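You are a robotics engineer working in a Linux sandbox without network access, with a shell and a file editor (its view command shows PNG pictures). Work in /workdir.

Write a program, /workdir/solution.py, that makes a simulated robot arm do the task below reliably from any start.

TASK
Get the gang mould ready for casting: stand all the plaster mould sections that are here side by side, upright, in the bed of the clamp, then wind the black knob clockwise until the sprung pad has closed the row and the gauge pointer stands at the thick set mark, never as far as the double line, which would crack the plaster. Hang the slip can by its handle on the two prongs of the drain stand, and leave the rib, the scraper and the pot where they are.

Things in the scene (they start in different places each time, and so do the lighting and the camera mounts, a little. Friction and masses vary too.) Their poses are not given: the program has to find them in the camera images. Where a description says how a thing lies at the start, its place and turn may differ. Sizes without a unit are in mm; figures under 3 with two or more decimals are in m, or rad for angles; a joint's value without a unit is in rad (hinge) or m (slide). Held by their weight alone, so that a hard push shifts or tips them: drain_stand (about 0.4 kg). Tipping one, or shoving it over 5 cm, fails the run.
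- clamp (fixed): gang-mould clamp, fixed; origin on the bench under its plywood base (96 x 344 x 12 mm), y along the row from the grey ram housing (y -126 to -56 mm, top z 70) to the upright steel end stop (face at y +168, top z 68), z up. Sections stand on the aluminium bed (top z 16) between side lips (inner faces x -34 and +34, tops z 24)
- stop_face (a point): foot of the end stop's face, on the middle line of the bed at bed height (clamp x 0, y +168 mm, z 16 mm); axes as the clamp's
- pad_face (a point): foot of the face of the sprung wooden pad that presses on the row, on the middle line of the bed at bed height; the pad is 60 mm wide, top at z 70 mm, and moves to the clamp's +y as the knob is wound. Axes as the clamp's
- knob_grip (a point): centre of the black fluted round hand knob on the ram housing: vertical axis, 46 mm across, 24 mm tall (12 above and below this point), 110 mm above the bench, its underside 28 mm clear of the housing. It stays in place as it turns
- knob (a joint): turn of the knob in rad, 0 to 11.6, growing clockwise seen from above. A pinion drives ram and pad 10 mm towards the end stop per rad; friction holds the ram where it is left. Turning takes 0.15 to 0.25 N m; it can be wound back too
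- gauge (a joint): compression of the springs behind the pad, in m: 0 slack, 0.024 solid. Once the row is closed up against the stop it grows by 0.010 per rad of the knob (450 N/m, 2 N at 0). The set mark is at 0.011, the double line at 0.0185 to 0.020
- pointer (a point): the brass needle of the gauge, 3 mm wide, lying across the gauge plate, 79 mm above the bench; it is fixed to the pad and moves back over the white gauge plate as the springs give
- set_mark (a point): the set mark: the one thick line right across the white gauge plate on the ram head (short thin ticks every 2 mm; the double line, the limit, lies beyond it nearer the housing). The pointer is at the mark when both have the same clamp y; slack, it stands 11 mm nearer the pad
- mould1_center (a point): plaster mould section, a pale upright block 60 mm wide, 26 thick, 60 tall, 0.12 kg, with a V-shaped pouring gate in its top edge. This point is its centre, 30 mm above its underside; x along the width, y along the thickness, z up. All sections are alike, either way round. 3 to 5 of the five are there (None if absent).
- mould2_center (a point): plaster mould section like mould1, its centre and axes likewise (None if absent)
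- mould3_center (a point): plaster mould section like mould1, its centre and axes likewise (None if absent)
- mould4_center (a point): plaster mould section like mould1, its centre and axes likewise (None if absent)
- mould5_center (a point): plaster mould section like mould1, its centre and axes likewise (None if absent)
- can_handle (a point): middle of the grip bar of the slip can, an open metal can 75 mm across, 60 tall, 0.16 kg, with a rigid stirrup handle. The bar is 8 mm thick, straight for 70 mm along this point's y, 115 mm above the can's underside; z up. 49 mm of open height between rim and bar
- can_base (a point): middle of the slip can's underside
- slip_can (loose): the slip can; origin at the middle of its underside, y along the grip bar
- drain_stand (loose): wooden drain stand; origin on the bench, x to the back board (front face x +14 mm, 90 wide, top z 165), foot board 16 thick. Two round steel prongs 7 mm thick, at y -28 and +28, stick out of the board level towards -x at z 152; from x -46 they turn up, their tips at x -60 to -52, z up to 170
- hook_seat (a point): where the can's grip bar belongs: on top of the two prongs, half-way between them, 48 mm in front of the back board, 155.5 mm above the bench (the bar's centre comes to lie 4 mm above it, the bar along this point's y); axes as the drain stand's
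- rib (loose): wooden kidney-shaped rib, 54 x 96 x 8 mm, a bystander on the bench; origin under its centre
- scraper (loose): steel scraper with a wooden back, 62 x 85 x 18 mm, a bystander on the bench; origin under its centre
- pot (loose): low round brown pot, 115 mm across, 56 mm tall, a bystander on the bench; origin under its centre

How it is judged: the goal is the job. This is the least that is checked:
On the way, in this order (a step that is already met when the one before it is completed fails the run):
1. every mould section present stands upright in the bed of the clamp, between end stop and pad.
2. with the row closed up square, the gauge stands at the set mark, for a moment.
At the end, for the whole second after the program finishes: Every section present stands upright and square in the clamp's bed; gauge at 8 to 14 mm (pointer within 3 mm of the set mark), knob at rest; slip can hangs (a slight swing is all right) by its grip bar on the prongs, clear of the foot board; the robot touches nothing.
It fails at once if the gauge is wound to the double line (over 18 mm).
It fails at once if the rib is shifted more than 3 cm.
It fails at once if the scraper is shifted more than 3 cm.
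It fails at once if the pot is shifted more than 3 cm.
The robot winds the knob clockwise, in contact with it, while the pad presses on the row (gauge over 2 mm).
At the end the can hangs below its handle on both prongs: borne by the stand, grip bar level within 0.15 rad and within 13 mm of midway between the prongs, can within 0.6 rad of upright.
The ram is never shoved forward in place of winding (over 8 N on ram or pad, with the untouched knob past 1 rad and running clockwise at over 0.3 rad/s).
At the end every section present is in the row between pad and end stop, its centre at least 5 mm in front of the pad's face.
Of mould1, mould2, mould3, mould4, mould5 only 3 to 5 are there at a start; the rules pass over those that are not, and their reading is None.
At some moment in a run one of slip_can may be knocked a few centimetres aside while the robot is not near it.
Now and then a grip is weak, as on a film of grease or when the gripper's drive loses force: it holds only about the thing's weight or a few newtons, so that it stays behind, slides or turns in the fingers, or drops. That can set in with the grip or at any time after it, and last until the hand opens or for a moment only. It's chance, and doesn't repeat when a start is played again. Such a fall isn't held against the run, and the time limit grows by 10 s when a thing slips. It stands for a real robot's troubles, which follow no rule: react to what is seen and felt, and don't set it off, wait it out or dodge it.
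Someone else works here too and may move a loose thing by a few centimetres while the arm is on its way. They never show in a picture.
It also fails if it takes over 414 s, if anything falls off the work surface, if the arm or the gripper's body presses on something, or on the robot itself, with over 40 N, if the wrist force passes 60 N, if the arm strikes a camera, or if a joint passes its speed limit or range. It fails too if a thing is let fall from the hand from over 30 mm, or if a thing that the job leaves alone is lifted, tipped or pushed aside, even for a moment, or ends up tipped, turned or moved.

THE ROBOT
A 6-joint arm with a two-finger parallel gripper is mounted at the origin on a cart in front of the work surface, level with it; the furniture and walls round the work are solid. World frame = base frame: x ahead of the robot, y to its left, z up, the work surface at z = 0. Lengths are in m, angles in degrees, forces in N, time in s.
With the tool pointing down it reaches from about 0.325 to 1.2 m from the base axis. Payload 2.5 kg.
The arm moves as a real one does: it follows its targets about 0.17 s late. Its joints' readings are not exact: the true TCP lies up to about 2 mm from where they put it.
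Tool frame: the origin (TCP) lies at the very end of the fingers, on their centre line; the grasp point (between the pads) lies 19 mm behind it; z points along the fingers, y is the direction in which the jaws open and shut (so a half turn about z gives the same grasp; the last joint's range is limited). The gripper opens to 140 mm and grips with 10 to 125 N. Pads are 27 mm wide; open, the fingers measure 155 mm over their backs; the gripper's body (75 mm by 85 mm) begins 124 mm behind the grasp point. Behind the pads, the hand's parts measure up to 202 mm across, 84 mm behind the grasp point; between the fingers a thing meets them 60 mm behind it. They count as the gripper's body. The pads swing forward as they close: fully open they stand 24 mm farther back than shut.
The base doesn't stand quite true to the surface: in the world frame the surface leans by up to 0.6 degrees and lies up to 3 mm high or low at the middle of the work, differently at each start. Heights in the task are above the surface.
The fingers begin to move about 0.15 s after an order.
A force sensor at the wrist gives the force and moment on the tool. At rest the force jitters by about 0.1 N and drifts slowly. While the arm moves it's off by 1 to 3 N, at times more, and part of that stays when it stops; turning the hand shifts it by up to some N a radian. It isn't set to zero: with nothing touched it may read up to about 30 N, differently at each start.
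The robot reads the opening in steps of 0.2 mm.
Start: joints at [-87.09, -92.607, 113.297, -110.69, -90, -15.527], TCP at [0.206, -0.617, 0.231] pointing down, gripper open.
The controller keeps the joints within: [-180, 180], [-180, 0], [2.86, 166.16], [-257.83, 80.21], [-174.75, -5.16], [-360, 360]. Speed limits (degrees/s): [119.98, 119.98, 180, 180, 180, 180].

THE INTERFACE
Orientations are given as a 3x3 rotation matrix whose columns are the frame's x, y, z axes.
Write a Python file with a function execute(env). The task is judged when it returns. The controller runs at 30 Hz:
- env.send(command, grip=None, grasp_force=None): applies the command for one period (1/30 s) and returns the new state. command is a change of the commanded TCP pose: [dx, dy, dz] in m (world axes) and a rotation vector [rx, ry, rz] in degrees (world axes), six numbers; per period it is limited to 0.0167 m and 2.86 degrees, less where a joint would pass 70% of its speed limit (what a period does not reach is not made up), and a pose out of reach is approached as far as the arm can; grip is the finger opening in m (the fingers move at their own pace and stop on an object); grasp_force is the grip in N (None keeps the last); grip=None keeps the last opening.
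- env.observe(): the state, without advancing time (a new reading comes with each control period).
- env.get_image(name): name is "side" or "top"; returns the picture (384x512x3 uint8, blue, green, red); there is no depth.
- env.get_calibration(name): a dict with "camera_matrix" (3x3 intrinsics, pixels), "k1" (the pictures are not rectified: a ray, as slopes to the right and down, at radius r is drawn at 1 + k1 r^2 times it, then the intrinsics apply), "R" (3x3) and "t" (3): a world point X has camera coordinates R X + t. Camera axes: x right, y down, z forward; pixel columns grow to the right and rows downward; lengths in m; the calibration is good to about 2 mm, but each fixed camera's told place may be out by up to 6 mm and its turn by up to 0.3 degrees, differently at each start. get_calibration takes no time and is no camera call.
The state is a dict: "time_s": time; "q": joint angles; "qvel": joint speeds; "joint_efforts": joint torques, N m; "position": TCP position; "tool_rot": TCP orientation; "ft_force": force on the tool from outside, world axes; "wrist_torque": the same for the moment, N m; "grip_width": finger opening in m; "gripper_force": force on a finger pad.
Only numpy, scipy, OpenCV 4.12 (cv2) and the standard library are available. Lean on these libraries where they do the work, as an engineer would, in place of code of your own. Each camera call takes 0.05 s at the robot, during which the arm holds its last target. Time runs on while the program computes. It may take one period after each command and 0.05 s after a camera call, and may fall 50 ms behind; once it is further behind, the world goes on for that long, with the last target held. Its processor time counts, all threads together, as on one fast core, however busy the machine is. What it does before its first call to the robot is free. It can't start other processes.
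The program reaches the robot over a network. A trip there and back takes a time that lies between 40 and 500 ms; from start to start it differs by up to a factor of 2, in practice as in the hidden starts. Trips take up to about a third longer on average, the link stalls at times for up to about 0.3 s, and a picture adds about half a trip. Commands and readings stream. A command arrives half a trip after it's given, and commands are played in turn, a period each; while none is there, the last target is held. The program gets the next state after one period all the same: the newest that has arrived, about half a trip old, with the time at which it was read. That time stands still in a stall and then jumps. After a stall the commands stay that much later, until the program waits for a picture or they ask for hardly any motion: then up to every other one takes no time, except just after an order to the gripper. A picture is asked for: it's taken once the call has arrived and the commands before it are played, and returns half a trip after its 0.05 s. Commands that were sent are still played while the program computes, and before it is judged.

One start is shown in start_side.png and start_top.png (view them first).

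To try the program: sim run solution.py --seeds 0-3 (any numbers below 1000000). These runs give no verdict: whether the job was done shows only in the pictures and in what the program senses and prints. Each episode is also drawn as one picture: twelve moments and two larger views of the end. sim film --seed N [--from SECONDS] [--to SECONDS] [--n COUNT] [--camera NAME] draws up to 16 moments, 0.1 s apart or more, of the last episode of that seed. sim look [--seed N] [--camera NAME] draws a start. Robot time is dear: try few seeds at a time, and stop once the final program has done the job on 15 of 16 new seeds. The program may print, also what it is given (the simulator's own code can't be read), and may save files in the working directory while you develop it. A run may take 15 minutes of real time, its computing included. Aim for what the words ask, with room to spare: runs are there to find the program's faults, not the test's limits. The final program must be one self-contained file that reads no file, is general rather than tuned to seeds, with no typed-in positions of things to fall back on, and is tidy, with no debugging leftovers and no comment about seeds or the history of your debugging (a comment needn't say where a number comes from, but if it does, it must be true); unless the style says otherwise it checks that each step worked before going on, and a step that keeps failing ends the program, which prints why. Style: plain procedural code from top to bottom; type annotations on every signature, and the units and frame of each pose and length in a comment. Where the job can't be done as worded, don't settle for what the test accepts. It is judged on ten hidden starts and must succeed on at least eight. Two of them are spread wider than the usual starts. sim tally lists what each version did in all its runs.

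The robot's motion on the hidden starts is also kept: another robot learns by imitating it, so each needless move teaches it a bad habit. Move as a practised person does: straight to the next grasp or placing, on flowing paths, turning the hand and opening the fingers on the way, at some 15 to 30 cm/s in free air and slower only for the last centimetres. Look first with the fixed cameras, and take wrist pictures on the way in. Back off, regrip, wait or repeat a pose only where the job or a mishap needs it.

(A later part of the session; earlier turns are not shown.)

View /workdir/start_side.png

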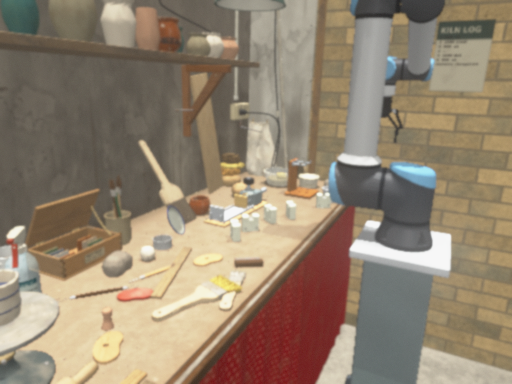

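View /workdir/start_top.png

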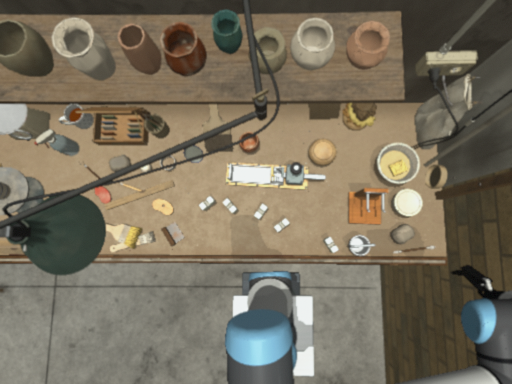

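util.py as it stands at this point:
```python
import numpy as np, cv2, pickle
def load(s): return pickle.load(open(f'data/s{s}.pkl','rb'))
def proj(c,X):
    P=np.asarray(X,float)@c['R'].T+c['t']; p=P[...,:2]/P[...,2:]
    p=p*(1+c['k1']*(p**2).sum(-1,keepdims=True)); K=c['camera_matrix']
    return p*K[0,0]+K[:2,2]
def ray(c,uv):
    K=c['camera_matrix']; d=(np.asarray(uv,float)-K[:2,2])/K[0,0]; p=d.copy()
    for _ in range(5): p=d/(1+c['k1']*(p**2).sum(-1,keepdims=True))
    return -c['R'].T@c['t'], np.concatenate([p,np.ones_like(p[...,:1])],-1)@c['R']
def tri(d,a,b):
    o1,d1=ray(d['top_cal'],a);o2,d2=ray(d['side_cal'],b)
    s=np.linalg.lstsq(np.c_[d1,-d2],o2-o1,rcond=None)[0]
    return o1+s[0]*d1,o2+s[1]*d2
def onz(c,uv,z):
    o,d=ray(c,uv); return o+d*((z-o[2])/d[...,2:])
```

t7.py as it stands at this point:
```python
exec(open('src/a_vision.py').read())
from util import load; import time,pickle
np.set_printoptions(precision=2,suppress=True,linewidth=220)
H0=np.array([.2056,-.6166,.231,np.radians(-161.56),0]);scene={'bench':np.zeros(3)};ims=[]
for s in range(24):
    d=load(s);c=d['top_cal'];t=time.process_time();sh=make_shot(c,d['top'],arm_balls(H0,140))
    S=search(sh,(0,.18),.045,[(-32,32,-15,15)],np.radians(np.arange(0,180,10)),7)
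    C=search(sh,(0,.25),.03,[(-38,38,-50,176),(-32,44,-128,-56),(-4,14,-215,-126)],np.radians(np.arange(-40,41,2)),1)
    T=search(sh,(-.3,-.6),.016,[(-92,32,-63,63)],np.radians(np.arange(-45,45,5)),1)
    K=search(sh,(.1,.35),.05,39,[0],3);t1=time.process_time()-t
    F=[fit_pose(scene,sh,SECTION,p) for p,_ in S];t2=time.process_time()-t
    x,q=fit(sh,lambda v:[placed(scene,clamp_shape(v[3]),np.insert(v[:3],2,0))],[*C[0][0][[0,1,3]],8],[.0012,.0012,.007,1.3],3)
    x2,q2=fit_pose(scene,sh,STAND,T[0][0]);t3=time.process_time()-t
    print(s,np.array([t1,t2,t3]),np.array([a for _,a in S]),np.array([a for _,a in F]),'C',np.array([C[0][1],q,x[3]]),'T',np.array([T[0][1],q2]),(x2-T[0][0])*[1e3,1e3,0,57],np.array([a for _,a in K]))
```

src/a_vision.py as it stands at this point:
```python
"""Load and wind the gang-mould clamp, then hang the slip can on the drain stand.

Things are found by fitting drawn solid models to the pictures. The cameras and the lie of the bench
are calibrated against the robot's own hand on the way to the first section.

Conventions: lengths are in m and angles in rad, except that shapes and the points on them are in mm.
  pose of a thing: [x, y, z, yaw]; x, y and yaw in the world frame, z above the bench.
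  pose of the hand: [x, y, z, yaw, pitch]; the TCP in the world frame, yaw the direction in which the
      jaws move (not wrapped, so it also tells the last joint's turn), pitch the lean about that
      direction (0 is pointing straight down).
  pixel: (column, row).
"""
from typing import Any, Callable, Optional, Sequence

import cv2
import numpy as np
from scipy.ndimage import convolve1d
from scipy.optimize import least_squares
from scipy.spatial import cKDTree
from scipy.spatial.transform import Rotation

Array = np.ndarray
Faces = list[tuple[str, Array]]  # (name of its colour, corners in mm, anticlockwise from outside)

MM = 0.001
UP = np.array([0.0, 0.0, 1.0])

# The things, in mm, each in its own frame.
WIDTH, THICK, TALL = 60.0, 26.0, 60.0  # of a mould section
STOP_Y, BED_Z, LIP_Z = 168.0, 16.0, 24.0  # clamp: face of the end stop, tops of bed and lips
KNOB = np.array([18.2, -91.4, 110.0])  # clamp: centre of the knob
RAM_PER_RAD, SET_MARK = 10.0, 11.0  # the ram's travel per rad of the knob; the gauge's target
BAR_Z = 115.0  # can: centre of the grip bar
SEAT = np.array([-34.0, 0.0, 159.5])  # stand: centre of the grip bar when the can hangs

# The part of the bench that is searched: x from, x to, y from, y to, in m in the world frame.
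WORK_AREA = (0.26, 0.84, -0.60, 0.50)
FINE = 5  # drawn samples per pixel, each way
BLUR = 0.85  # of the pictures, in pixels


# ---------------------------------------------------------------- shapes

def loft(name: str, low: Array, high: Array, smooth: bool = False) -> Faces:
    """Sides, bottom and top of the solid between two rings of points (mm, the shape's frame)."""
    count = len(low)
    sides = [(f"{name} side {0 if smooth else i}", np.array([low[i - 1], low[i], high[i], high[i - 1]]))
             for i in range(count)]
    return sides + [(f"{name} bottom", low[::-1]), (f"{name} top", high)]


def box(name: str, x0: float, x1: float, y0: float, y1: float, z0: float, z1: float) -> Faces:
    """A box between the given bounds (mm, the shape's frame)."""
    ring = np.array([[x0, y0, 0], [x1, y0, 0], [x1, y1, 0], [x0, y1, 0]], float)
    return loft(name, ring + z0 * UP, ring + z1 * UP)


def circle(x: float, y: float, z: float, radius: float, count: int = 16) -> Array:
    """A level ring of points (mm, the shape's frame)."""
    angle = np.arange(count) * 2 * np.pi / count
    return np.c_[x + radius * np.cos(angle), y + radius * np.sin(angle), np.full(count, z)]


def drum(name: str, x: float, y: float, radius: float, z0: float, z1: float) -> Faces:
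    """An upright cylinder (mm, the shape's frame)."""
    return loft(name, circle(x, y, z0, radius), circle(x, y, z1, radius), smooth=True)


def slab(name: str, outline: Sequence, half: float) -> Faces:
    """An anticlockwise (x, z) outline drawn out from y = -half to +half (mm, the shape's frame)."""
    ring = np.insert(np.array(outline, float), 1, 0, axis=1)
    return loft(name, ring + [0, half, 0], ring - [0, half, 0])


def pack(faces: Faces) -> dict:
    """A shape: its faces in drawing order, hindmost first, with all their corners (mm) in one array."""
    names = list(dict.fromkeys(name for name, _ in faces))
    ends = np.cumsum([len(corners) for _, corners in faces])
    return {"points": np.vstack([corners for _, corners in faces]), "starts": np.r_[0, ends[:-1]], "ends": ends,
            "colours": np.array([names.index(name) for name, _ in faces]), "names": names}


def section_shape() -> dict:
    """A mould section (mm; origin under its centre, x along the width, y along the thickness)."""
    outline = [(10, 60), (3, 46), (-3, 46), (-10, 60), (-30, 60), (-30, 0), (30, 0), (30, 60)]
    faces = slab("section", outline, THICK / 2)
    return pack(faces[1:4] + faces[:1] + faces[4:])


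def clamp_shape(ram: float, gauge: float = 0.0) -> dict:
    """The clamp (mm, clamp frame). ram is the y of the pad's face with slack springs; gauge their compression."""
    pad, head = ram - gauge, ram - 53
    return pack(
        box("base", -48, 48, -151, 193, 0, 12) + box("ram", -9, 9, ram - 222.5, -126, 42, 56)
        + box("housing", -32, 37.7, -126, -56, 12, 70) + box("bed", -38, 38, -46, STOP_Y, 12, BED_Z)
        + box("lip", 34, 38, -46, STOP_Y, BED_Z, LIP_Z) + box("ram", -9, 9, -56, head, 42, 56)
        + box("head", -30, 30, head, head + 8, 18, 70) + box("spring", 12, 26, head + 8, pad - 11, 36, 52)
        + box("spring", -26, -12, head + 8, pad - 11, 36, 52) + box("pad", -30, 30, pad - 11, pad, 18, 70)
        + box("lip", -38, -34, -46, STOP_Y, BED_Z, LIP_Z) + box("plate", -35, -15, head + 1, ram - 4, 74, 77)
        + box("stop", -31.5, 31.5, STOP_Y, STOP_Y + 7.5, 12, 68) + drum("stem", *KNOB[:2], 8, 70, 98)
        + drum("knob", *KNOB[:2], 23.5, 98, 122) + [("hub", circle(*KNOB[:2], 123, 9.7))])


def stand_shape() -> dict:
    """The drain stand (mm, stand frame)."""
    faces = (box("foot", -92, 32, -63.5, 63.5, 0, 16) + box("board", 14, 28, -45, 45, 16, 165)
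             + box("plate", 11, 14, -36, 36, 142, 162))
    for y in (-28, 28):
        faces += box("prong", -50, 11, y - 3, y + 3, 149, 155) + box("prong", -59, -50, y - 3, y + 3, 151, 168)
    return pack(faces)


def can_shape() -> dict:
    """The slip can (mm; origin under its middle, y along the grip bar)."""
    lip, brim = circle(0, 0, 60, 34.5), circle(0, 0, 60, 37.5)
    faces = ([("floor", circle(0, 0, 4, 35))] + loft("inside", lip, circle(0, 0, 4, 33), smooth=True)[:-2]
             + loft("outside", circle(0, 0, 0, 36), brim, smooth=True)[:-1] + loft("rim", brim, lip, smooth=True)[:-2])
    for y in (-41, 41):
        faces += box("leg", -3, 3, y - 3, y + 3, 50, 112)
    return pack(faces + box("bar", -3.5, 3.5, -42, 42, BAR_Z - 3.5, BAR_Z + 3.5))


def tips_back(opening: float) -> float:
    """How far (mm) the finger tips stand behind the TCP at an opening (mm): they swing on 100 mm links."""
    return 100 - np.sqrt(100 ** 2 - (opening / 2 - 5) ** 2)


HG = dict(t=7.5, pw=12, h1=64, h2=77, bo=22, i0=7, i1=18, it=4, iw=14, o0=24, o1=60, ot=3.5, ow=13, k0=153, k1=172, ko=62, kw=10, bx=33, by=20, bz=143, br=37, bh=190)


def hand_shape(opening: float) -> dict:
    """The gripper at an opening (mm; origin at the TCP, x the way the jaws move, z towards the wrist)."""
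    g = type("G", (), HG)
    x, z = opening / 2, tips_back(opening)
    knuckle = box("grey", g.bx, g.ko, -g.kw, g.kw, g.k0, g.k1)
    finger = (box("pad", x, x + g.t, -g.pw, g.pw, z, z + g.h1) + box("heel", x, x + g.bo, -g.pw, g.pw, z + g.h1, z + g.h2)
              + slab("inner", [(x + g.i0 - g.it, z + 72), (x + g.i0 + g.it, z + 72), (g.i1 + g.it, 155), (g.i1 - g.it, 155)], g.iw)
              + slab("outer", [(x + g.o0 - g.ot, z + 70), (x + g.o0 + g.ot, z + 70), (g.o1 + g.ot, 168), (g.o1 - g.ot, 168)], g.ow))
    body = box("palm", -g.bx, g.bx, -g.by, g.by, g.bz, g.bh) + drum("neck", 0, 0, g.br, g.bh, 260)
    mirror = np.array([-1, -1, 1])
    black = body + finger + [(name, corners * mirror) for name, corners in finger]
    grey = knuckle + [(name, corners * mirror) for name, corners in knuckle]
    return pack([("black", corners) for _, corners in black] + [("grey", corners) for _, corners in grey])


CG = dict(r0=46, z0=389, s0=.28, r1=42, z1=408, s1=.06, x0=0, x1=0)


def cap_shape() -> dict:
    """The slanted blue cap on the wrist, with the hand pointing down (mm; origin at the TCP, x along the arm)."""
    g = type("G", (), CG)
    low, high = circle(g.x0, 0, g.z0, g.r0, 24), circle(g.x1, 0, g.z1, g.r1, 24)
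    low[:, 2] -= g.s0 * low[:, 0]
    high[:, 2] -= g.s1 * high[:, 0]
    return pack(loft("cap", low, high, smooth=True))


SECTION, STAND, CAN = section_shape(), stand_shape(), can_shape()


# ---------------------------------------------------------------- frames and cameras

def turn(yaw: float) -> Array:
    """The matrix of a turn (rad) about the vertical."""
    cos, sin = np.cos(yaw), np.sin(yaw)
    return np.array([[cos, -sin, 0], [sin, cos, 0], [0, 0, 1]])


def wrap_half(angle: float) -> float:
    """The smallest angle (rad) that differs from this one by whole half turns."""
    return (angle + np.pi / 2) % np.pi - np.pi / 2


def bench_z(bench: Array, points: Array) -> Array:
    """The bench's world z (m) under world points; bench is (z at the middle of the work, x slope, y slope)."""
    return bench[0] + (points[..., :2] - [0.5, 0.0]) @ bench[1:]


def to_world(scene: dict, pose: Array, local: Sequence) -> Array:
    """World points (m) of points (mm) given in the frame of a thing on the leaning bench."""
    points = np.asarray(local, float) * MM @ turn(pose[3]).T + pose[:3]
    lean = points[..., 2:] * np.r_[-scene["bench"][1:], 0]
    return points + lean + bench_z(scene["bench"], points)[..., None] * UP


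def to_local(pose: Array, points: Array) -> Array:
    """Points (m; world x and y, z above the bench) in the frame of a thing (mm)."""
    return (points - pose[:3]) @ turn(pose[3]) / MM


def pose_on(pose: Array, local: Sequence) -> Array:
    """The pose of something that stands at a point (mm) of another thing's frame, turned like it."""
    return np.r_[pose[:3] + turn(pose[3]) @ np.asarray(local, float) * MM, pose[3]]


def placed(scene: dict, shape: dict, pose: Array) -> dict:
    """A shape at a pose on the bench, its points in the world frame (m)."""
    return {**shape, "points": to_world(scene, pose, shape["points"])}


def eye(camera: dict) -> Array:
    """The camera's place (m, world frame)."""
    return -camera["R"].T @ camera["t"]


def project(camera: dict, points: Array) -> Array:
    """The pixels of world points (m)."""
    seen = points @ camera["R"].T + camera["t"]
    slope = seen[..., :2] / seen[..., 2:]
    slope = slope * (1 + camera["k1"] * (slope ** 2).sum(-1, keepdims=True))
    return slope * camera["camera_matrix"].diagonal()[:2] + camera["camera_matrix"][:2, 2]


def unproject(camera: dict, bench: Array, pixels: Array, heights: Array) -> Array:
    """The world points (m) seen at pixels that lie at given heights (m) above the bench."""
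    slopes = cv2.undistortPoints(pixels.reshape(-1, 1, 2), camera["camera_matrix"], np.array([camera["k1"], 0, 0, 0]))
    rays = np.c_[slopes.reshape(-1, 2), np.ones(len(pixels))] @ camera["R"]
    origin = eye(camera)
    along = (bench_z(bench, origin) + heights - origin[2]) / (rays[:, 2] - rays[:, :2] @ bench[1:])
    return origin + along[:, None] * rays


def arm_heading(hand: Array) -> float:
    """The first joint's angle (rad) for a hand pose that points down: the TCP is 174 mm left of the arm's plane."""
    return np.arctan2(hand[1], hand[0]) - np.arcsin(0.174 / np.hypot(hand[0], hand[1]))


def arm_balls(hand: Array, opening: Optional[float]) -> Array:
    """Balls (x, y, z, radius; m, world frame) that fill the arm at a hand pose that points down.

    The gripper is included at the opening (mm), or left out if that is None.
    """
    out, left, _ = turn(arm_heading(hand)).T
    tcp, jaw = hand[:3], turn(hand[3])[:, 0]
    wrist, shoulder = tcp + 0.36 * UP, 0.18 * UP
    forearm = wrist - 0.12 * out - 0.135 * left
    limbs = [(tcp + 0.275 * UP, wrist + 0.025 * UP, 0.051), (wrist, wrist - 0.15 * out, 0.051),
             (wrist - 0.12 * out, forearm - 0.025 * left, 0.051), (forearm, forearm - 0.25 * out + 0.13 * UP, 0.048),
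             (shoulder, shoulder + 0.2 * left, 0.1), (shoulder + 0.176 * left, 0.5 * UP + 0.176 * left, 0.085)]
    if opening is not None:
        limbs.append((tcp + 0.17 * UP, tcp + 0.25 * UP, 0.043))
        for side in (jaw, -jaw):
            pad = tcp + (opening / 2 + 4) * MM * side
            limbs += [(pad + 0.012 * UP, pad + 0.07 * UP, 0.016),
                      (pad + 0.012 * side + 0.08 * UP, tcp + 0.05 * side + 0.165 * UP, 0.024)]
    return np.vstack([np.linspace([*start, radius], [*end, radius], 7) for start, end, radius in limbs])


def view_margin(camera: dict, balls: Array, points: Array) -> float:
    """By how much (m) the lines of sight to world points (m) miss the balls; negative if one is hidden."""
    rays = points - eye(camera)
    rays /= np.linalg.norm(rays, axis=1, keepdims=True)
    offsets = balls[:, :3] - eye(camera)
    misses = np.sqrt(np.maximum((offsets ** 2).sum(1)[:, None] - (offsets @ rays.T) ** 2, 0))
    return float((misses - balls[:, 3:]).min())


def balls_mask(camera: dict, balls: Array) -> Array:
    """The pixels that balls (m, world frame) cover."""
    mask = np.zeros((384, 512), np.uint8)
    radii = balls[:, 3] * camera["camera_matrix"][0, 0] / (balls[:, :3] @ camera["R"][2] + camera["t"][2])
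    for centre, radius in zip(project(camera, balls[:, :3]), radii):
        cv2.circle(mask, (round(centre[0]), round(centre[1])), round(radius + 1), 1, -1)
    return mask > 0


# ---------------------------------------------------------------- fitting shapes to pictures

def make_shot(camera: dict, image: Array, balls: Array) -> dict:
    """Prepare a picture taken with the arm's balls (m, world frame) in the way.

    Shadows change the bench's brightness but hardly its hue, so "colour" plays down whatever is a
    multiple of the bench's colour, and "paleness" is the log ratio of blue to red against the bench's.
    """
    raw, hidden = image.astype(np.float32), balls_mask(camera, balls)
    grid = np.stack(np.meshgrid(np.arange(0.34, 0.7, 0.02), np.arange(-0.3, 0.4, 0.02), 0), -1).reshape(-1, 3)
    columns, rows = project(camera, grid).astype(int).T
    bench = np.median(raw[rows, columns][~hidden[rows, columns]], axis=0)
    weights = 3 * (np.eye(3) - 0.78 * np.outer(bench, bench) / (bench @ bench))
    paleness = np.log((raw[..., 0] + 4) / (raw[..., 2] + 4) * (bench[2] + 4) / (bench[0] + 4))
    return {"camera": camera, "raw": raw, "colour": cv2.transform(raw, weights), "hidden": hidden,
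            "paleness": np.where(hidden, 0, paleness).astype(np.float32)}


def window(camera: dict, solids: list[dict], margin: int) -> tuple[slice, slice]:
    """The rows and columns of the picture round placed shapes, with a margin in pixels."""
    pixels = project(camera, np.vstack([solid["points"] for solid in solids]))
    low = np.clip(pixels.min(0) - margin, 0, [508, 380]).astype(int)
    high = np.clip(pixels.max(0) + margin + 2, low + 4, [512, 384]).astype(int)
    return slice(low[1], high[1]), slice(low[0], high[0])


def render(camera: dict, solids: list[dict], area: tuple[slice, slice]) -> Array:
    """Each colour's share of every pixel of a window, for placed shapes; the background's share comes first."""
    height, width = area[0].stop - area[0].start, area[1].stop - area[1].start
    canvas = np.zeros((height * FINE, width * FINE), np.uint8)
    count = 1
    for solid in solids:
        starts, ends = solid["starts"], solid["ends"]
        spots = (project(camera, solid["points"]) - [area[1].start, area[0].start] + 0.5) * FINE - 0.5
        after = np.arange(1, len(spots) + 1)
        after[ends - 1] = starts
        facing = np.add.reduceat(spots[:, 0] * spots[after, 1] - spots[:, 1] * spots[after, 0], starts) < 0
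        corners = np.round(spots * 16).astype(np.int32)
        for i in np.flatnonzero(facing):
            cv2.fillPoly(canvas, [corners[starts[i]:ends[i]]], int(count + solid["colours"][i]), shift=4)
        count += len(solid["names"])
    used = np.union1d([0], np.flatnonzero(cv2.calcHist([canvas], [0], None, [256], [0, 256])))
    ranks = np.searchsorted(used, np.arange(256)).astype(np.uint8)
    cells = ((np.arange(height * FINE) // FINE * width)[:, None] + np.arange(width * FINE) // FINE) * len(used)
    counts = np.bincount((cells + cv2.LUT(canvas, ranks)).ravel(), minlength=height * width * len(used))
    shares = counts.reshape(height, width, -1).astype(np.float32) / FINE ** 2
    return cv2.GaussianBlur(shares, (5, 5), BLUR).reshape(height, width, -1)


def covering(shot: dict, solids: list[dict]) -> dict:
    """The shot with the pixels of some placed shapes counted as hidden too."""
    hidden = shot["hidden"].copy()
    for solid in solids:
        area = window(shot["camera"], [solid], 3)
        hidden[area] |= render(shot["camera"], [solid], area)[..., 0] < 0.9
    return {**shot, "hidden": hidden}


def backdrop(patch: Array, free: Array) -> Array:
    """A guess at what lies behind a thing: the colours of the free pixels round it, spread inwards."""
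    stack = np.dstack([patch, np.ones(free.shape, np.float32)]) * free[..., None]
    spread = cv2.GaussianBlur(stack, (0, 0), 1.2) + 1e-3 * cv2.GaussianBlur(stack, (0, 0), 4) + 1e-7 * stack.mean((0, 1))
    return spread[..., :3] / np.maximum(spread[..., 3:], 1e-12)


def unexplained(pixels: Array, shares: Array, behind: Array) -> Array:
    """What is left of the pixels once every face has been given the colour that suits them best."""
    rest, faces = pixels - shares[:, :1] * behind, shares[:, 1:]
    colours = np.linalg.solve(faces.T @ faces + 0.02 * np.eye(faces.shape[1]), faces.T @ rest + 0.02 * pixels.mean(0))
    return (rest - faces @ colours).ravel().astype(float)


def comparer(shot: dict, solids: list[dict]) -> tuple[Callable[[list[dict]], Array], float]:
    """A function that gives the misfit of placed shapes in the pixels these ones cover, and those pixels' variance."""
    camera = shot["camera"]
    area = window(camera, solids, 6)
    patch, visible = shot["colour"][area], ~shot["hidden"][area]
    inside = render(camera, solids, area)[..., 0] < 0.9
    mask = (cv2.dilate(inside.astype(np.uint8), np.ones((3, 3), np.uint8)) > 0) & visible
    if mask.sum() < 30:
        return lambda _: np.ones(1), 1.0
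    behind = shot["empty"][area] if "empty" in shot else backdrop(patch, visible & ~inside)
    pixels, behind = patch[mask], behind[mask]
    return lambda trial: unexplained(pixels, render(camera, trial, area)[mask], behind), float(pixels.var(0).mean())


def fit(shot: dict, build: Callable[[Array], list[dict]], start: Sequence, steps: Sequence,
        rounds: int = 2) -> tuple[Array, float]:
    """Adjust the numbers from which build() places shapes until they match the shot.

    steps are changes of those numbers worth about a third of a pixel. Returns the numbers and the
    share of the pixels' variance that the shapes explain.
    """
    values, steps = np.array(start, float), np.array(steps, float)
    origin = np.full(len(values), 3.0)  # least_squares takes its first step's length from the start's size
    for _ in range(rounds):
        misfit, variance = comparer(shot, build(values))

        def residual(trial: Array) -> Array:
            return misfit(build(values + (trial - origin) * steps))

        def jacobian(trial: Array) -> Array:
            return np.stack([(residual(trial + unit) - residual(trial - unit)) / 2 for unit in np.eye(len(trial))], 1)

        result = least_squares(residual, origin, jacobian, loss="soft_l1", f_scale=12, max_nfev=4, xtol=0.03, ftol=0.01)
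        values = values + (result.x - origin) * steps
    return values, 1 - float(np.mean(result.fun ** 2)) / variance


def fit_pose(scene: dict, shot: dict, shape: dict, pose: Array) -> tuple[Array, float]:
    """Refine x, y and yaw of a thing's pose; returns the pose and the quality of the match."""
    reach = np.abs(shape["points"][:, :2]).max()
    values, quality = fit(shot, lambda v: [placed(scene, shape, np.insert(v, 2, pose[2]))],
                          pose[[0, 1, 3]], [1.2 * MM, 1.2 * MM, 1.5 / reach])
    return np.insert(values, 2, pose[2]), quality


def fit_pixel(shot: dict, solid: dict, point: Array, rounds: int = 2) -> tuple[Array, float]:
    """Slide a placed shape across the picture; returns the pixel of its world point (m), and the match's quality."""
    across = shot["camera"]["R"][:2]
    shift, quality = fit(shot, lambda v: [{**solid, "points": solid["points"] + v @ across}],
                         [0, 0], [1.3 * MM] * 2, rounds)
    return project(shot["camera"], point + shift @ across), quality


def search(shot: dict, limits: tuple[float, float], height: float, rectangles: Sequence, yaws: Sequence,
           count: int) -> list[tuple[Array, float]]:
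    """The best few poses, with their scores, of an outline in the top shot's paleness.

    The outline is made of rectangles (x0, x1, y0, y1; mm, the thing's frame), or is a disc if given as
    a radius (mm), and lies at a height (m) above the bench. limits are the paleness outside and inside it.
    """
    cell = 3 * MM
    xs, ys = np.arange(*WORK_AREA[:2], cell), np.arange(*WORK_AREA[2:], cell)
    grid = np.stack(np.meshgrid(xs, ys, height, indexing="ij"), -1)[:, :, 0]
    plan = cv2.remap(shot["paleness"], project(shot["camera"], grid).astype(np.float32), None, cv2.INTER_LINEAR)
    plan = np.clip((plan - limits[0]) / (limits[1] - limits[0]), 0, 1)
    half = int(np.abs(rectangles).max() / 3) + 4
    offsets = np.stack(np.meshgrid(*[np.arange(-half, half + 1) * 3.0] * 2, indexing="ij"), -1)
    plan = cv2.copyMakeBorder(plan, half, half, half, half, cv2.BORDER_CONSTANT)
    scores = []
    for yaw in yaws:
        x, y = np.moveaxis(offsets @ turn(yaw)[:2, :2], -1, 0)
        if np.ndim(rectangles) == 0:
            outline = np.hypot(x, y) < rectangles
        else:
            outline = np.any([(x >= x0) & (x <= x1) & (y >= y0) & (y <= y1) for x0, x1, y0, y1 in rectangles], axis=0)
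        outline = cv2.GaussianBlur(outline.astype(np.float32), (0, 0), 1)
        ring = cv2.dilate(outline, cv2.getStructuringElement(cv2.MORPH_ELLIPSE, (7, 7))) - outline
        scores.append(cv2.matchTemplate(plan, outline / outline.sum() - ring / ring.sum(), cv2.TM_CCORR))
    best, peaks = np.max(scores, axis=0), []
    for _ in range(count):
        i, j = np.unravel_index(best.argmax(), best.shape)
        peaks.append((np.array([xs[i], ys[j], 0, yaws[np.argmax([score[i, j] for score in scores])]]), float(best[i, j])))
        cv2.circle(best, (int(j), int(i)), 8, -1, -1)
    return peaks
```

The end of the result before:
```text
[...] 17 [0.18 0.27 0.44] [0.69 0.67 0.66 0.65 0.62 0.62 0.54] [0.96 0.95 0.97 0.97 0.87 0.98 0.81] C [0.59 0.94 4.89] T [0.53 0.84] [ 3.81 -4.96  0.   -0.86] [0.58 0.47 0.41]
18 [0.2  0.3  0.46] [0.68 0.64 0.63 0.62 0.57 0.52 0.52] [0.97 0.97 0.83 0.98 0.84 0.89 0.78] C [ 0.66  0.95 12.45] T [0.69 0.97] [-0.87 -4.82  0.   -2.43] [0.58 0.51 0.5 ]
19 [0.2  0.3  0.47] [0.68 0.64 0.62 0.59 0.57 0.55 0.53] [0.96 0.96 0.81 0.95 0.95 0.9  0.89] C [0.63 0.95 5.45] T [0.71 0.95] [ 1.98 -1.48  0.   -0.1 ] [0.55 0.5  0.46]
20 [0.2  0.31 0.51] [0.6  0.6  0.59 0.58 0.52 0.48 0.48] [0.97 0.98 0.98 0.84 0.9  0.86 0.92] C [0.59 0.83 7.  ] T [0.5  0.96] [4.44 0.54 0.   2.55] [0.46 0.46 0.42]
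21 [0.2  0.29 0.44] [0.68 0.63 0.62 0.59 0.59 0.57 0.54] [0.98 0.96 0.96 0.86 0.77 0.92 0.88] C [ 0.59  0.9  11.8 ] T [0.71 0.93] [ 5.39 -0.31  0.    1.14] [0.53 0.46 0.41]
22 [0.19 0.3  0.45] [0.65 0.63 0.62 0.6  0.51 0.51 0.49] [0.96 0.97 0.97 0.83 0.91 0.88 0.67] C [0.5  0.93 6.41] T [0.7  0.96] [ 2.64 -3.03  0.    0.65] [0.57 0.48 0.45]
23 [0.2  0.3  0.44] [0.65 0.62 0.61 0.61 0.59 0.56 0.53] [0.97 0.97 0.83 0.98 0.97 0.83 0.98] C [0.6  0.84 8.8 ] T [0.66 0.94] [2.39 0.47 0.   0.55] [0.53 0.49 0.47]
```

```bash
cd /workdir; sed -i 's|outline / outline.sum() - ring / ring.sum()|outline / outline.sum() - 2 * ring / ring.sum()|' src/a_vision.py
cat > src/b_scene.py <<'E'

# ---------------------------------------------------------------- the scene

class Failure(Exception):
    """A step cannot be done; the message says why."""


def find_clamp(scene: dict, shot: dict) -> None:
    """Note the clamp's pose and its ram's place (mm, clamp y) from a top shot."""
    outline = [(-38, 38, -50, 176), (-32, 44, -128, -56), (-4, 14, -215, -126)]
    pose = search(shot, (0, 0.25), 0.03, outline, np.radians(np.arange(-45, 46, 3)), 1)[0][0]
    values, quality = fit(shot, lambda v: [placed(scene, clamp_shape(v[3]), np.insert(v[:3], 2, 0))],
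                          [*pose[[0, 1, 3]], 8], [1.2 * MM, 1.2 * MM, 0.007, 1.3], rounds=3)
    if quality < 0.65:
        raise Failure("the clamp is not to be seen")
    scene["clamp"], scene["ram"] = np.insert(values[:3], 2, 0), values[3]


def find_stand(scene: dict, shot: dict) -> Optional[Array]:
    """The drain stand's pose in a top shot, if it is there."""
    pose = search(shot, (-0.3, -0.6), 0.016, [(-92, 32, -63, 63)], np.radians(np.arange(-50, 51, 5)), 1)[0][0]
    pose, quality = fit_pose(scene, shot, STAND, pose, rounds=3)
    return pose if quality > 0.7 else None


def find_can(scene: dict, shot: dict) -> Optional[Array]:
    """The pose of the can standing on the bench in a top shot, if it is there."""
    best, best_quality = None, 0.8
    for pose, _ in search(shot, (0.1, 0.35), 0.05, 39, [0], 2):
        trials = [np.r_[pose[:3], yaw] for yaw in np.radians(np.arange(0, 180, 10))]
        misfit, _ = comparer(shot, [placed(scene, CAN, trial) for trial in trials[::3]])
        pose = min(trials, key=lambda trial: np.abs(misfit([placed(scene, CAN, trial)])).sum())
        pose, quality = fit_pose(scene, shot, CAN, pose, rounds=3)
        dbg("can", pose, quality)
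        if quality > best_quality:
            best, best_quality = pose, quality
    return best


def gate_depth(scene: dict, shot: dict, pose: Array) -> float:
    """How much darker the pouring gate of an upright section is than its top on either side, as a share."""
    points = [(x, y, z) for x, z in ((-20, 60), (20, 60), (-6.5, 53), (6.5, 53)) for y in (-5, 0, 5)]
    pixels = project(shot["camera"], to_world(scene, pose, points)).astype(np.float32)
    shades = cv2.remap(shot["raw"], pixels[None], None, cv2.INTER_LINEAR).reshape(4, -1).mean(1)
    return float(1 - shades[2:].min() / shades[:2].mean())


def fixtures(scene: dict) -> list[dict]:
    """The clamp with the sections in it, the stand and the can, placed in the world."""
    return ([placed(scene, clamp_shape(scene["ram"]), scene["clamp"]), placed(scene, STAND, scene["stand"]),
             placed(scene, CAN, scene["can"])] + [placed(scene, SECTION, pose) for pose in row_poses(scene)])


def row_poses(scene: dict) -> list[Array]:
    """The poses of the sections in the bed."""
    return [pose_on(scene["clamp"], (0, y, BED_Z)) for y in scene["row"]]


def find_sections(scene: dict, shot: dict) -> list[Array]:
    """The poses of the sections that stand on the bench in full view of a top shot."""
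    shot = covering(shot, fixtures(scene))
    found = []
    for pose, score in search(shot, (0, 0.18), 0.045, [(-32, 32, -15, 15)], np.radians(np.arange(0, 180, 12)), 7):
        if score > 0.15:
            pose, quality = fit_pose(scene, shot, SECTION, pose)
            dbg("sec", pose, score, quality, gate_depth(scene, shot, pose))
            is_new = all(np.linalg.norm(pose[:2] - other[:2]) > 20 * MM for other in found)
            if is_new and quality > 0.88 and gate_depth(scene, shot, pose) > 0.07:
                found.append(pose)
    return found


def corrected(told: dict, change: Array) -> dict:
    """A calibration turned about the camera by change[:3] (rad) and shifted by change[3:] (m, camera axes)."""
    rotation = Rotation.from_rotvec(change[:3]).as_matrix()
    return {**told, "R": rotation @ told["R"], "t": rotation @ told["t"] + change[3:]}


def calibrate(scene: dict) -> None:
    """Solve for the cameras' errors and the lie of the bench, and carry the things' poses over.

    The evidence is "marks" (camera, world point of the robot in m, pixel) and "ties" (top pixel,
    height above the bench in m, side pixel).
    """
    spreads = np.array(([0.002] * 3 + [3 * MM] * 3) * 2 + [2 * MM, 0.005, 0.005])  # rad, m, slopes

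    def unpack(scaled: Array) -> tuple[dict, Array]:
        change = scaled * spreads
        return {"top": corrected(scene["told"]["top"], change[:6]),
                "side": corrected(scene["told"]["side"], change[6:12])}, change[12:]

    def misses(scaled: Array) -> Array:
        cameras, bench = unpack(scaled)
        errors = [project(cameras[name], point) - pixel for name, point, pixel in scene["marks"]]
        if scene["ties"]:
            top, heights, side = map(np.array, zip(*scene["ties"]))
            errors += list(project(cameras["side"], unproject(cameras["top"], bench, top, heights)) - side)
        errors = np.concatenate(errors) / 0.25
        return np.r_[scaled, errors / (1 + errors ** 2 / 4) ** 0.25]

    solution = least_squares(misses, scene["errors"], max_nfev=12, ftol=1e-4)
    cameras, bench = unpack(solution.x)
    dbg("calib", solution.x, solution.fun[15:] * .25)
    for pose, height in [(scene["clamp"], 50), (scene["stand"], 100), (scene["can"], 80)] + [(p, 55) for p in scene["loose"]]:
        points = to_world(scene, pose, [(-50, 0, height), (50, 0, height)])
        points = unproject(cameras["top"], bench, project(scene["cameras"]["top"], points), pose[2] + height * MM)
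        pose[:2] = points.mean(0)[:2] + bench[1:] * height * MM
        pose[3] = np.arctan2(*(points[1] - points[0])[1::-1])
    scene.update(errors=solution.x, cameras=cameras, bench=bench)


def mark_cap(scene: dict, image: Array, hand: Array) -> None:
    """Note where a top picture shows the wrist's blue cap, with the hand at a pose."""
    cap = cap_shape()
    solid = {**cap, "points": cap["points"] * MM @ turn(arm_heading(hand)).T + hand[:3]}
    raw = image.astype(np.float32)
    blueness = 2 * np.maximum(raw[..., :1] - raw[..., 2:], 0)
    shot = {"camera": scene["cameras"]["top"], "colour": blueness, "empty": np.zeros_like(blueness),
            "hidden": np.zeros(image.shape[:2], bool)}
    point = hand[:3] + 0.4 * UP
    pixel, quality = fit_pixel(shot, solid, point, rounds=3)
    dbg("cap", pixel - project(shot["camera"], point), quality)
    if quality > 0.85:
        scene["marks"].append(("top", point, pixel))


def mark_hand(scene: dict, image: Array, hand: Array, opening: float) -> None:
    """Note where a side picture shows the gripper, at a hand pose and an opening (mm)."""
    shape, camera, first = hand_shape(opening), scene["cameras"]["side"], scene["first"]["side"]
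    solid = {**shape, "points": shape["points"] * MM @ turn(hand[3]).T + hand[:3]}
    shot = {"camera": camera, "colour": image.astype(np.float32), "empty": first["raw"],
            "hidden": first["hidden"] | balls_mask(camera, arm_balls(hand, None))}
    point = hand[:3] + 0.09 * UP
    pixel, quality = fit_pixel(shot, solid, point, rounds=3)
    dbg("hand", pixel - project(camera, point), quality)
    if quality > 0.6:
        scene["marks"].append(("side", point, pixel))


def tie_views(scene: dict) -> None:
    """Find the things of the first top picture in the first side picture, nearest first."""
    camera = scene["cameras"]["side"]
    shot = {**scene["first"]["side"], "camera": camera}
    things = [(clamp_shape(scene["ram"]), scene["clamp"], 50), (STAND, scene["stand"], 70)]
    things += [(SECTION, pose, 40) for pose in scene["loose"]]
    for shape, pose, height in sorted(things, key=lambda thing: np.linalg.norm(thing[1][:3] - eye(camera))):
        solid, point = placed(scene, shape, pose), to_world(scene, pose, (0, 0, height))
        area = window(camera, [solid], 3)
        if shot["hidden"][area][render(camera, [solid], area)[..., 0] < 0.5].mean() < 0.3:
            pixel, quality = fit_pixel(shot, solid, point)
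            dbg("tie", height, pixel - project(camera, point), quality)
            if quality > 0.75:
                scene["ties"].append((project(scene["cameras"]["top"], point), height * MM, pixel))
        shot = covering(shot, [solid])


def survey(told: dict, images: dict, hand: Array) -> dict:
    """Build the scene from the calibrations as told and the first pictures, taken with the open hand at a pose."""
    first = {name: make_shot(told[name], images[name], arm_balls(hand, 140)) for name in told}
    scene = {"told": told, "cameras": told, "errors": np.zeros(15), "bench": np.zeros(3), "first": first,
             "marks": [], "ties": [], "row": []}
    find_clamp(scene, first["top"])
    scene["stand"], scene["can"] = find_stand(scene, first["top"]), find_can(scene, first["top"])
    if scene["stand"] is None or scene["can"] is None:
        raise Failure("the drain stand or the slip can is not to be seen")
    scene["loose"] = find_sections(scene, first["top"])
    scene["count"] = len(scene["loose"])
    if not 3 <= scene["count"] <= 5:
        raise Failure(f"{scene['count']} mould sections are to be seen, not 3 to 5")
    return scene

E
python3 - <<'E'
s=open('src/a_vision.py').read()
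s=s.replace("def fit_pose(scene: dict, shot: dict, shape: dict, pose: Array) ->","def fit_pose(scene: dict, shot: dict, shape: dict, pose: Array, rounds: int = 2) ->").replace("1.5 / reach])","1.5 / reach], rounds)")
s=s.replace("""    return {**shot, "hidden": hidden}""","""    return {**shot, "hidden": hidden, "paleness": shot["paleness"] * ~hidden}""")
open('src/a_vision.py','w').write(s)
E
cat > t8.py <<'E'
exec(open('src/a_vision.py').read()+open('src/b_scene.py').read())
from util import load; import time,pickle,sys
np.set_printoptions(precision=2,suppress=True,linewidth=220)
H0=np.array([.2056,-.6166,.231,np.radians(-161.56),0]);L=[]
def dbg(*a): L.append(a)
for s in range(24):
    d=load(s);t=time.process_time();L.clear()
    try: sc=survey({n:d[n+'_cal'] for n in('top','side')},d,H0)
    except Failure as e: print(e)
    print(s,round(time.process_time()-t,2),sc['count'],'can',np.array([a[2] for a in L if a[0]=='can']),' '.join(str(np.array(a[2:])) for a in L if a[0]=='sec'))
for s in range(1,9):
    log,pics,S,K,T=pickle.load(open(f'data/e{s}.pkl','rb'));d=pics[0]
    sc=survey({n:d[n+'_cal'] for n in('top','side')},d,H0);L.clear();t=time.process_time()
    for i,d in enumerate(pics[1:]):
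        h=np.r_[d['p'],np.radians(d['yaw']),0]
        mark_cap(sc,d['top'],h);mark_hand(sc,d['side'],h,84)
        if i==0: calibrate(sc);tie_views(sc);calibrate(sc);print('seed',s,time.process_time()-t)
    calibrate(sc)
    for k in ('cap','hand','tie'): print('  ',k,' '.join(str(np.r_[a[-2],a[-1]]) for a in L if a[0]==k))
    print('  ',L[-1][1],sc['bench']*[1e3,57,57]);print('  ',L[-1][2])
E
export OMP_NUM_THREADS=1 OPENBLAS_NUM_THREADS=1; python3 t8.py
```

```text
0 0.52 4 can [0.92 0.55] [0.4  0.96 0.42] [0.36 0.81 0.15] [0.36 0.98 0.28] [0.36 0.89 0.03] [0.34 0.85 0.03] [0.33 0.97 0.36] [0.32 0.96 0.26]
1 0.51 3 can [0.9  0.69] [0.44 0.94 0.01] [0.41 0.96 0.37] [0.33 0.75 0.01] [0.33 0.97 0.33] [0.32 0.97 0.26] [0.29 0.85 0.06] [0.29 0.83 0.08]
the drain stand or the slip can is not to be seen
2 0.37 3 can [0.76 0.58] 
the drain stand or the slip can is not to be seen
3 0.37 3 can [0.63 0.68] 
the drain stand or the slip can is not to be seen
4 0.38 3 can [0.53 0.54] 
the clamp is not to be seen
5 0.2 3 can [] 
6 0.51 4 can [0.9  0.71] [0.45 0.99 0.27] [0.43 0.98 0.21] [0.38 0.97 0.25] [0.38 0.83 0.12] [0.35 0.97 0.26] [0.35 0.91 0.05] [ 0.3   0.86 -0.01]
the drain stand or the slip can is not to be seen
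7 0.37 4 can [0.54 0.54] 
the clamp is not to be seen
8 0.2 4 can [] 
the clamp is not to be seen
9 0.22 4 can [] 
10 0.5 3 can [0.91 0.53] [0.46 0.97 0.31] [0.45 0.97 0.29] [0.41 0.96 0.22] [0.36 0.92 0.07] [0.33 0.88 0.03] [0.31 0.81 0.06] [0.27 0.96 0.05]
the drain stand or the slip can is not to be seen
11 0.38 3 can [0.71 0.55] 
the clamp is not to be seen
12 0.22 3 can [] 
13 0.49 3 can [0.63 0.88] [0.45 0.98 0.29] [0.36 0.93 0.03] [0.36 0.81 0.01] [0.35 0.98 0.3 ] [0.33 0.83 0.14] [ 0.28  0.91 -0.02] [0.27 0.92 0.08]
the drain stand or the slip can is not to be seen
14 0.34 3 can [0.52 0.54] 
the drain stand or the slip can is not to be seen
15 0.4 3 can [0.69 0.54] 
the clamp is not to be seen
16 0.19 3 can [] 
17 0.48 5 can [0.9  0.54] [0.48 0.96 0.36] [0.46 0.95 0.36] [0.42 0.97 0.35] [0.36 0.97 0.33] [ 0.33  0.93 -0.  ] [0.32 0.98 0.33] [0.31 0.79 0.11]
the drain stand or the slip can is not to be seen
18 0.34 5 can [0.55 0.6 ] 
the drain stand or the slip can is not to be seen
19 0.37 5 can [0.55 0.65] 
the clamp is not to be seen
20 0.29 5 can [] 
the clamp is not to be seen
21 0.21 5 can [] 
the clamp is not to be seen
22 0.28 5 can [] 
the drain stand or the slip can is not to be seen
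23 0.36 5 can [0.64 0.58] 
seed 1 0.14780498399999864
   cap [-2.72  2.37  0.98] [ 0.14 -0.52  0.98] [0.99 0.34 0.98] [2.04 1.54 0.87] [ 1.48 -0.47  0.97] [-1.41  1.79  0.98]
   hand [ 0.55 -0.78  0.9 ] [-0.16 -0.11  0.82] [-0.3  -1.05  0.77] [-0.23 -0.44  0.86] [-0.28 -0.36  0.9 ] [-0.31 -0.34  0.92]
   tie [0.39 1.   0.94] [0.71 0.28 0.96] [0.53 0.77 0.95] [0.79 0.43 0.97] [0.7  0.66 0.97]
   [ 0.74 -1.12 -0.77 -1.    2.43  3.03  0.21  0.7  -0.74  0.2  -0.94 -0.08 -1.26 -0.52  0.01] [-2.53 -0.15  0.  ]
   [-0.04 -0.23  0.1  -0.09  0.13  0.37 -0.   -0.2   0.08 -0.17  0.15  0.52 -0.48 -0.72  0.11  0.06 -0.97  0.13  0.1   0.08  0.5  -0.91  0.12  0.1  -0.14 -0.17 -0.04  0.23 -0.26 -0.11 -0.17  0.05 -0.07 -0.24]
Traceback (most recent call last):
  File "/workdir/t8.py", line 13, in <module>
    sc=survey({n:d[n+'_cal'] for n in('top','side')},d,H0);L.clear();t=time.process_time()
  File "<string>", line 588, in survey
Failure: the drain stand or the slip can is not to be seen
```

```bash
cd /workdir; python3 - <<'E'
s=open('src/a_vision.py').read()
a=s.index("def search(")
s=s[:a]+'''def search(shot: dict, limits: tuple[float, float], height: float, outlines: Sequence, yaws: Sequence,
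           count: int) -> list[tuple[Array, float]]:
    """The best few poses, with their scores, of a thing's outline in the top shot's paleness.

    outlines are convex polygons (x, y in mm, the thing's frame) at a height (m) above the bench.
    limits are the paleness outside and inside them.
    """
    cell = 3 * MM
    xs, ys = np.arange(*WORK_AREA[:2], cell), np.arange(*WORK_AREA[2:], cell)
    grid = np.stack(np.meshgrid(xs, ys, height, indexing="ij"), -1)[:, :, 0]
    plan = cv2.remap(shot["paleness"], project(shot["camera"], grid).astype(np.float32), None, cv2.INTER_LINEAR)
    plan = np.clip((plan - limits[0]) / (limits[1] - limits[0]), 0, 1)
    plan[::2, ::2] += 0.25  # a faint pattern, against which specks on the bare bench score low
    scores = []
    for yaw in yaws:
        polygons = [(outline @ turn(yaw)[:2, :2].T)[:, ::-1] * MM / cell for outline in outlines]
        columns, rows = np.abs(np.vstack(polygons)).max(0).astype(int) + 4
        template = np.zeros((2 * rows + 1, 2 * columns + 1), np.float32)
        for polygon in polygons:
            cv2.fillConvexPoly(template, np.round((polygon + [columns, rows]) * 16).astype(np.int32), 1, shift=4)
        padded = cv2.copyMakeBorder(plan, rows, rows, columns, columns, cv2.BORDER_REFLECT_101)
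        scores.append(cv2.matchTemplate(padded, cv2.GaussianBlur(template, (0, 0), 1), cv2.TM_CCOEFF_NORMED))
    best, peaks = np.max(scores, axis=0), []
    for _ in range(count):
        i, j = np.unravel_index(best.argmax(), best.shape)
        peaks.append((np.array([xs[i], ys[j], 0, yaws[np.argmax([score[i, j] for score in scores])]]), float(best[i, j])))
        cv2.circle(best, (int(j), int(i)), 8, -1, -1)
    return peaks

'''
s=s.replace('''def box(name''','''def rectangle(x0: float, x1: float, y0: float, y1: float) -> Array:
    """The corners (x, y) of a rectangle between the given bounds (mm, the shape's frame)."""
    return np.array([[x0, y0], [x1, y0], [x1, y1], [x0, y1]], float)


def box(name''').replace("ring = np.array([[x0, y0, 0], [x1, y0, 0], [x1, y1, 0], [x0, y1, 0]], float)","ring = np.c_[rectangle(x0, x1, y0, y1), np.zeros(4)]")
open('src/a_vision.py','w').write(s)
s=open('src/b_scene.py').read()
s=s.replace("[(-38, 38, -50, 176), (-32, 44, -128, -56), (-4, 14, -215, -126)]","[rectangle(-37, 37, -48, 175), rectangle(-31, 43, -127, -57), rectangle(-3, 13, -215, -126)]").replace("[(-92, 32, -63, 63)]","[rectangle(-92, 32, -63, 63)]").replace("0.05, 39, [0]","0.05, [circle(0, 0, 0, 38)[:, :2]], [0]").replace("[(-32, 32, -15, 15)]","[rectangle(-31, 31, -14, 14)]").replace("score > 0.15","score > 0.65")
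open('src/b_scene.py','w').write(s)
E
export OMP_NUM_THREADS=1 OPENBLAS_NUM_THREADS=1; python3 t8.py
```

```text
0 0.46 5 can [0.92 0.69] [0.94 0.98 0.28] [0.93 0.96 0.26] [0.93 0.97 0.37] [0.93 0.97 0.36] [0.88 0.96 0.41] [0.76 0.93 0.04] [ 0.73  0.85 -0.09]
1 0.5 4 can [0.9  0.63] [0.92 0.97 0.26] [0.91 0.96 0.37] [0.89 0.97 0.33] [0.86 0.96 0.3 ] [0.81 0.91 0.03] [0.78 0.88 0.02] [0.73 0.75 0.03]
the drain stand or the slip can is not to be seen
2 0.37 4 can [0.72 0.7 ] 
3 0.47 5 can [0.91 0.72] [0.95 0.97 0.3 ] [0.92 0.98 0.3 ] [0.92 0.97 0.27] [0.9  0.98 0.29] [0.88 0.97 0.32] [ 0.78  0.86 -0.19] [0.74 0.91 0.02]
4 0.5 5 can [0.92 0.62] [0.94 0.98 0.26] [0.92 0.97 0.24] [0.91 0.97 0.24] [0.89 0.98 0.26] [0.75 0.88 0.14] [0.73 0.8  0.  ] [0.7  0.91 0.07]
6 mould sections are to be seen, not 3 to 5
5 0.52 5 can [0.9  0.65] [0.92 0.97 0.27] [0.92 0.97 0.28] [0.92 0.97 0.33] [0.9  0.96 0.3 ] [0.85 0.98 0.28] [0.76 0.92 0.18] [ 0.75  0.83 -0.11]
6 0.46 5 can [0.9  0.61] [0.94 0.99 0.27] [0.94 0.98 0.21] [0.93 0.97 0.26] [0.93 0.97 0.25] [0.91 0.98 0.23] [ 0.75  0.82 -0.12] [0.72 0.91 0.02]
7 0.45 3 can [0.92 0.64] [0.92 0.98 0.3 ] [0.91 0.98 0.31] [0.9  0.98 0.29] [0.73 0.84 0.06] [0.73 0.88 0.05] [0.68 0.71 0.11] [ 0.68  0.77 -0.01]
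8 0.46 4 can [0.91 0.66] [0.9  0.97 0.25] [0.89 0.97 0.27] [0.88 0.98 0.27] [0.86 0.98 0.32] [0.76 0.91 0.03] [ 0.75  0.8  -0.19] [0.68 0.91 0.05]
9 0.45 4 can [0.9 0.7] [0.93 0.97 0.31] [0.91 0.97 0.28] [0.9  0.97 0.37] [0.9  0.98 0.25] [0.73 0.86 0.1 ] [ 0.72  0.93 -0.01] [0.69 0.72 0.13]
10 0.49 4 can [0.91 0.69] [0.95 0.97 0.29] [0.94 0.97 0.31] [0.93 0.96 0.22] [0.76 0.87 0.07] [0.74 0.95 0.03] [0.72 0.88 0.07] [0.7  0.92 0.04]
6 mould sections are to be seen, not 3 to 5
11 0.54 4 can [0.85 0.71] [0.93 0.98 0.29] [0.93 0.97 0.42] [0.93 0.97 0.43] [0.9  0.98 0.24] [0.78 0.93 0.14] [ 0.76  0.83 -0.16] [0.76 0.97 0.4 ]
12 0.56 5 can [0.94 0.64] [0.94 0.97 0.25] [0.94 0.98 0.23] [0.94 0.98 0.34] [0.92 0.98 0.32] [0.87 0.96 0.31] [0.77 0.9  0.04] [0.74 0.93 0.06]
13 0.55 3 can [0.88 0.68] [0.94 0.98 0.29] [0.93 0.98 0.3 ] [0.91 0.98 0.26] [ 0.74  0.93 -0.01] [0.72 0.87 0.06] [0.69 0.76 0.1 ] [0.68 0.73 0.08]
14 0.47 4 can [0.84 0.59] [0.94 0.97 0.24] [0.93 0.96 0.2 ] [0.91 0.84 0.37] [0.89 0.98 0.19] [0.86 0.94 0.32] [0.73 0.95 0.04] [0.73 0.9  0.05]
15 0.49 5 can [0.89 0.87] [0.94 0.98 0.29] [0.93 0.98 0.2 ] [0.92 0.98 0.31] [0.76 0.89 0.1 ] [0.72 0.89 0.13] [0.72 0.91 0.04] [ 0.71  0.9  -0.21]
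16 0.46 5 can [0.89 0.61] [0.93 0.97 0.24] [0.93 0.97 0.3 ] [0.93 0.97 0.31] [0.92 0.97 0.26] [0.88 0.97 0.34] [ 0.76  0.84 -0.2 ] [0.75 0.9  0.04]
17 0.45 5 can [0.9  0.62] [0.94 0.98 0.33] [0.94 0.95 0.36] [0.94 0.96 0.36] [0.94 0.97 0.34] [0.93 0.97 0.33] [0.76 0.79 0.18] [0.76 0.92 0.03]
18 0.44 3 can [0.89 0.62] [0.92 0.97 0.26] [0.92 0.98 0.34] [0.92 0.97 0.26] [0.72 0.91 0.04] [0.72 0.85 0.16] [0.7  0.81 0.08] [0.7  0.75 0.09]
19 0.46 3 can [0.93 0.67] [0.95 0.96 0.3 ] [0.93 0.96 0.32] [0.86 0.95 0.31] [ 0.71  0.89 -0.24] [0.7  0.84 0.15] [0.69 0.73 0.13] [0.68 0.76 0.04]
20 0.45 3 can [0.89 0.7 ] [0.91 0.97 0.38] [0.91 0.98 0.32] [0.9  0.98 0.32] [0.81 0.93 0.03] [ 0.77  0.91 -0.08] [0.76 0.84 0.02] [0.71 0.91 0.03]
21 0.52 3 can [0.9  0.65] [0.94 0.96 0.34] [0.94 0.98 0.36] [0.92 0.95 0.3 ] [ 0.72  0.94 -0.02] [0.68 0.69 0.08] [0.68 0.86 0.02] [0.68 0.7  0.13]
22 0.47 3 can [0.92 0.64] [0.93 0.96 0.3 ] [0.91 0.97 0.34] [0.9  0.97 0.41] [0.78 0.93 0.01] [ 0.75  0.82 -0.1 ] [ 0.7   0.77 -0.03] [0.69 0.78 0.41]
23 0.44 5 can [0.83 0.68] [0.93 0.97 0.43] [0.91 0.98 0.37] [0.91 0.97 0.28] [0.9  0.97 0.32] [0.88 0.98 0.22] [0.81 0.91 0.02] [ 0.76  0.82 -0.2 ]
seed 1 0.1658837670000004
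   cap [-2.72  2.37  0.98] [ 0.12 -0.51  0.98] [0.98 0.38 0.98] [2.05 1.59 0.87] [ 1.36 -0.48  0.97] [-1.43  1.8   0.98]
   hand [ 0.55 -0.78  0.9 ] [-0.16 -0.04  0.82] [-0.32 -0.76  0.77] [-0.22 -0.46  0.86] [-0.26 -0.36  0.9 ] [-0.29 -0.34  0.92]
   tie [0.6  1.23 0.93] [0.4  1.   0.95] [0.71 0.28 0.96] [0.51 0.72 0.96] [0.79 0.43 0.97] [0.75 0.65 0.97]
   [ 0.84 -1.28 -0.45 -0.94  2.44  2.85  0.29  0.6  -0.86  0.34 -0.84  0.11 -1.3  -0.46 -0.13] [-2.59 -0.13 -0.04]
   [-0.03 -0.23  0.11 -0.07  0.13  0.36 -0.   -0.24  0.04 -0.25  0.19  0.36 -0.52 -0.76  0.14  0.09 -0.94  0.17  0.06  0.09  0.53 -0.9   0.1   0.12 -0.43 -0.09  0.01 -0.12  0.02  0.22 -0.15 -0.04 -0.13  0.02 -0.12 -0.26]
Traceback (most recent call last):
  File "/workdir/t8.py", line 13, in <module>
    sc=survey({n:d[n+'_cal'] for n in('top','side')},d,H0);L.clear();t=time.process_time()
  File "<string>", line 590, in survey
Failure: the drain stand or the slip can is not to be seen
```

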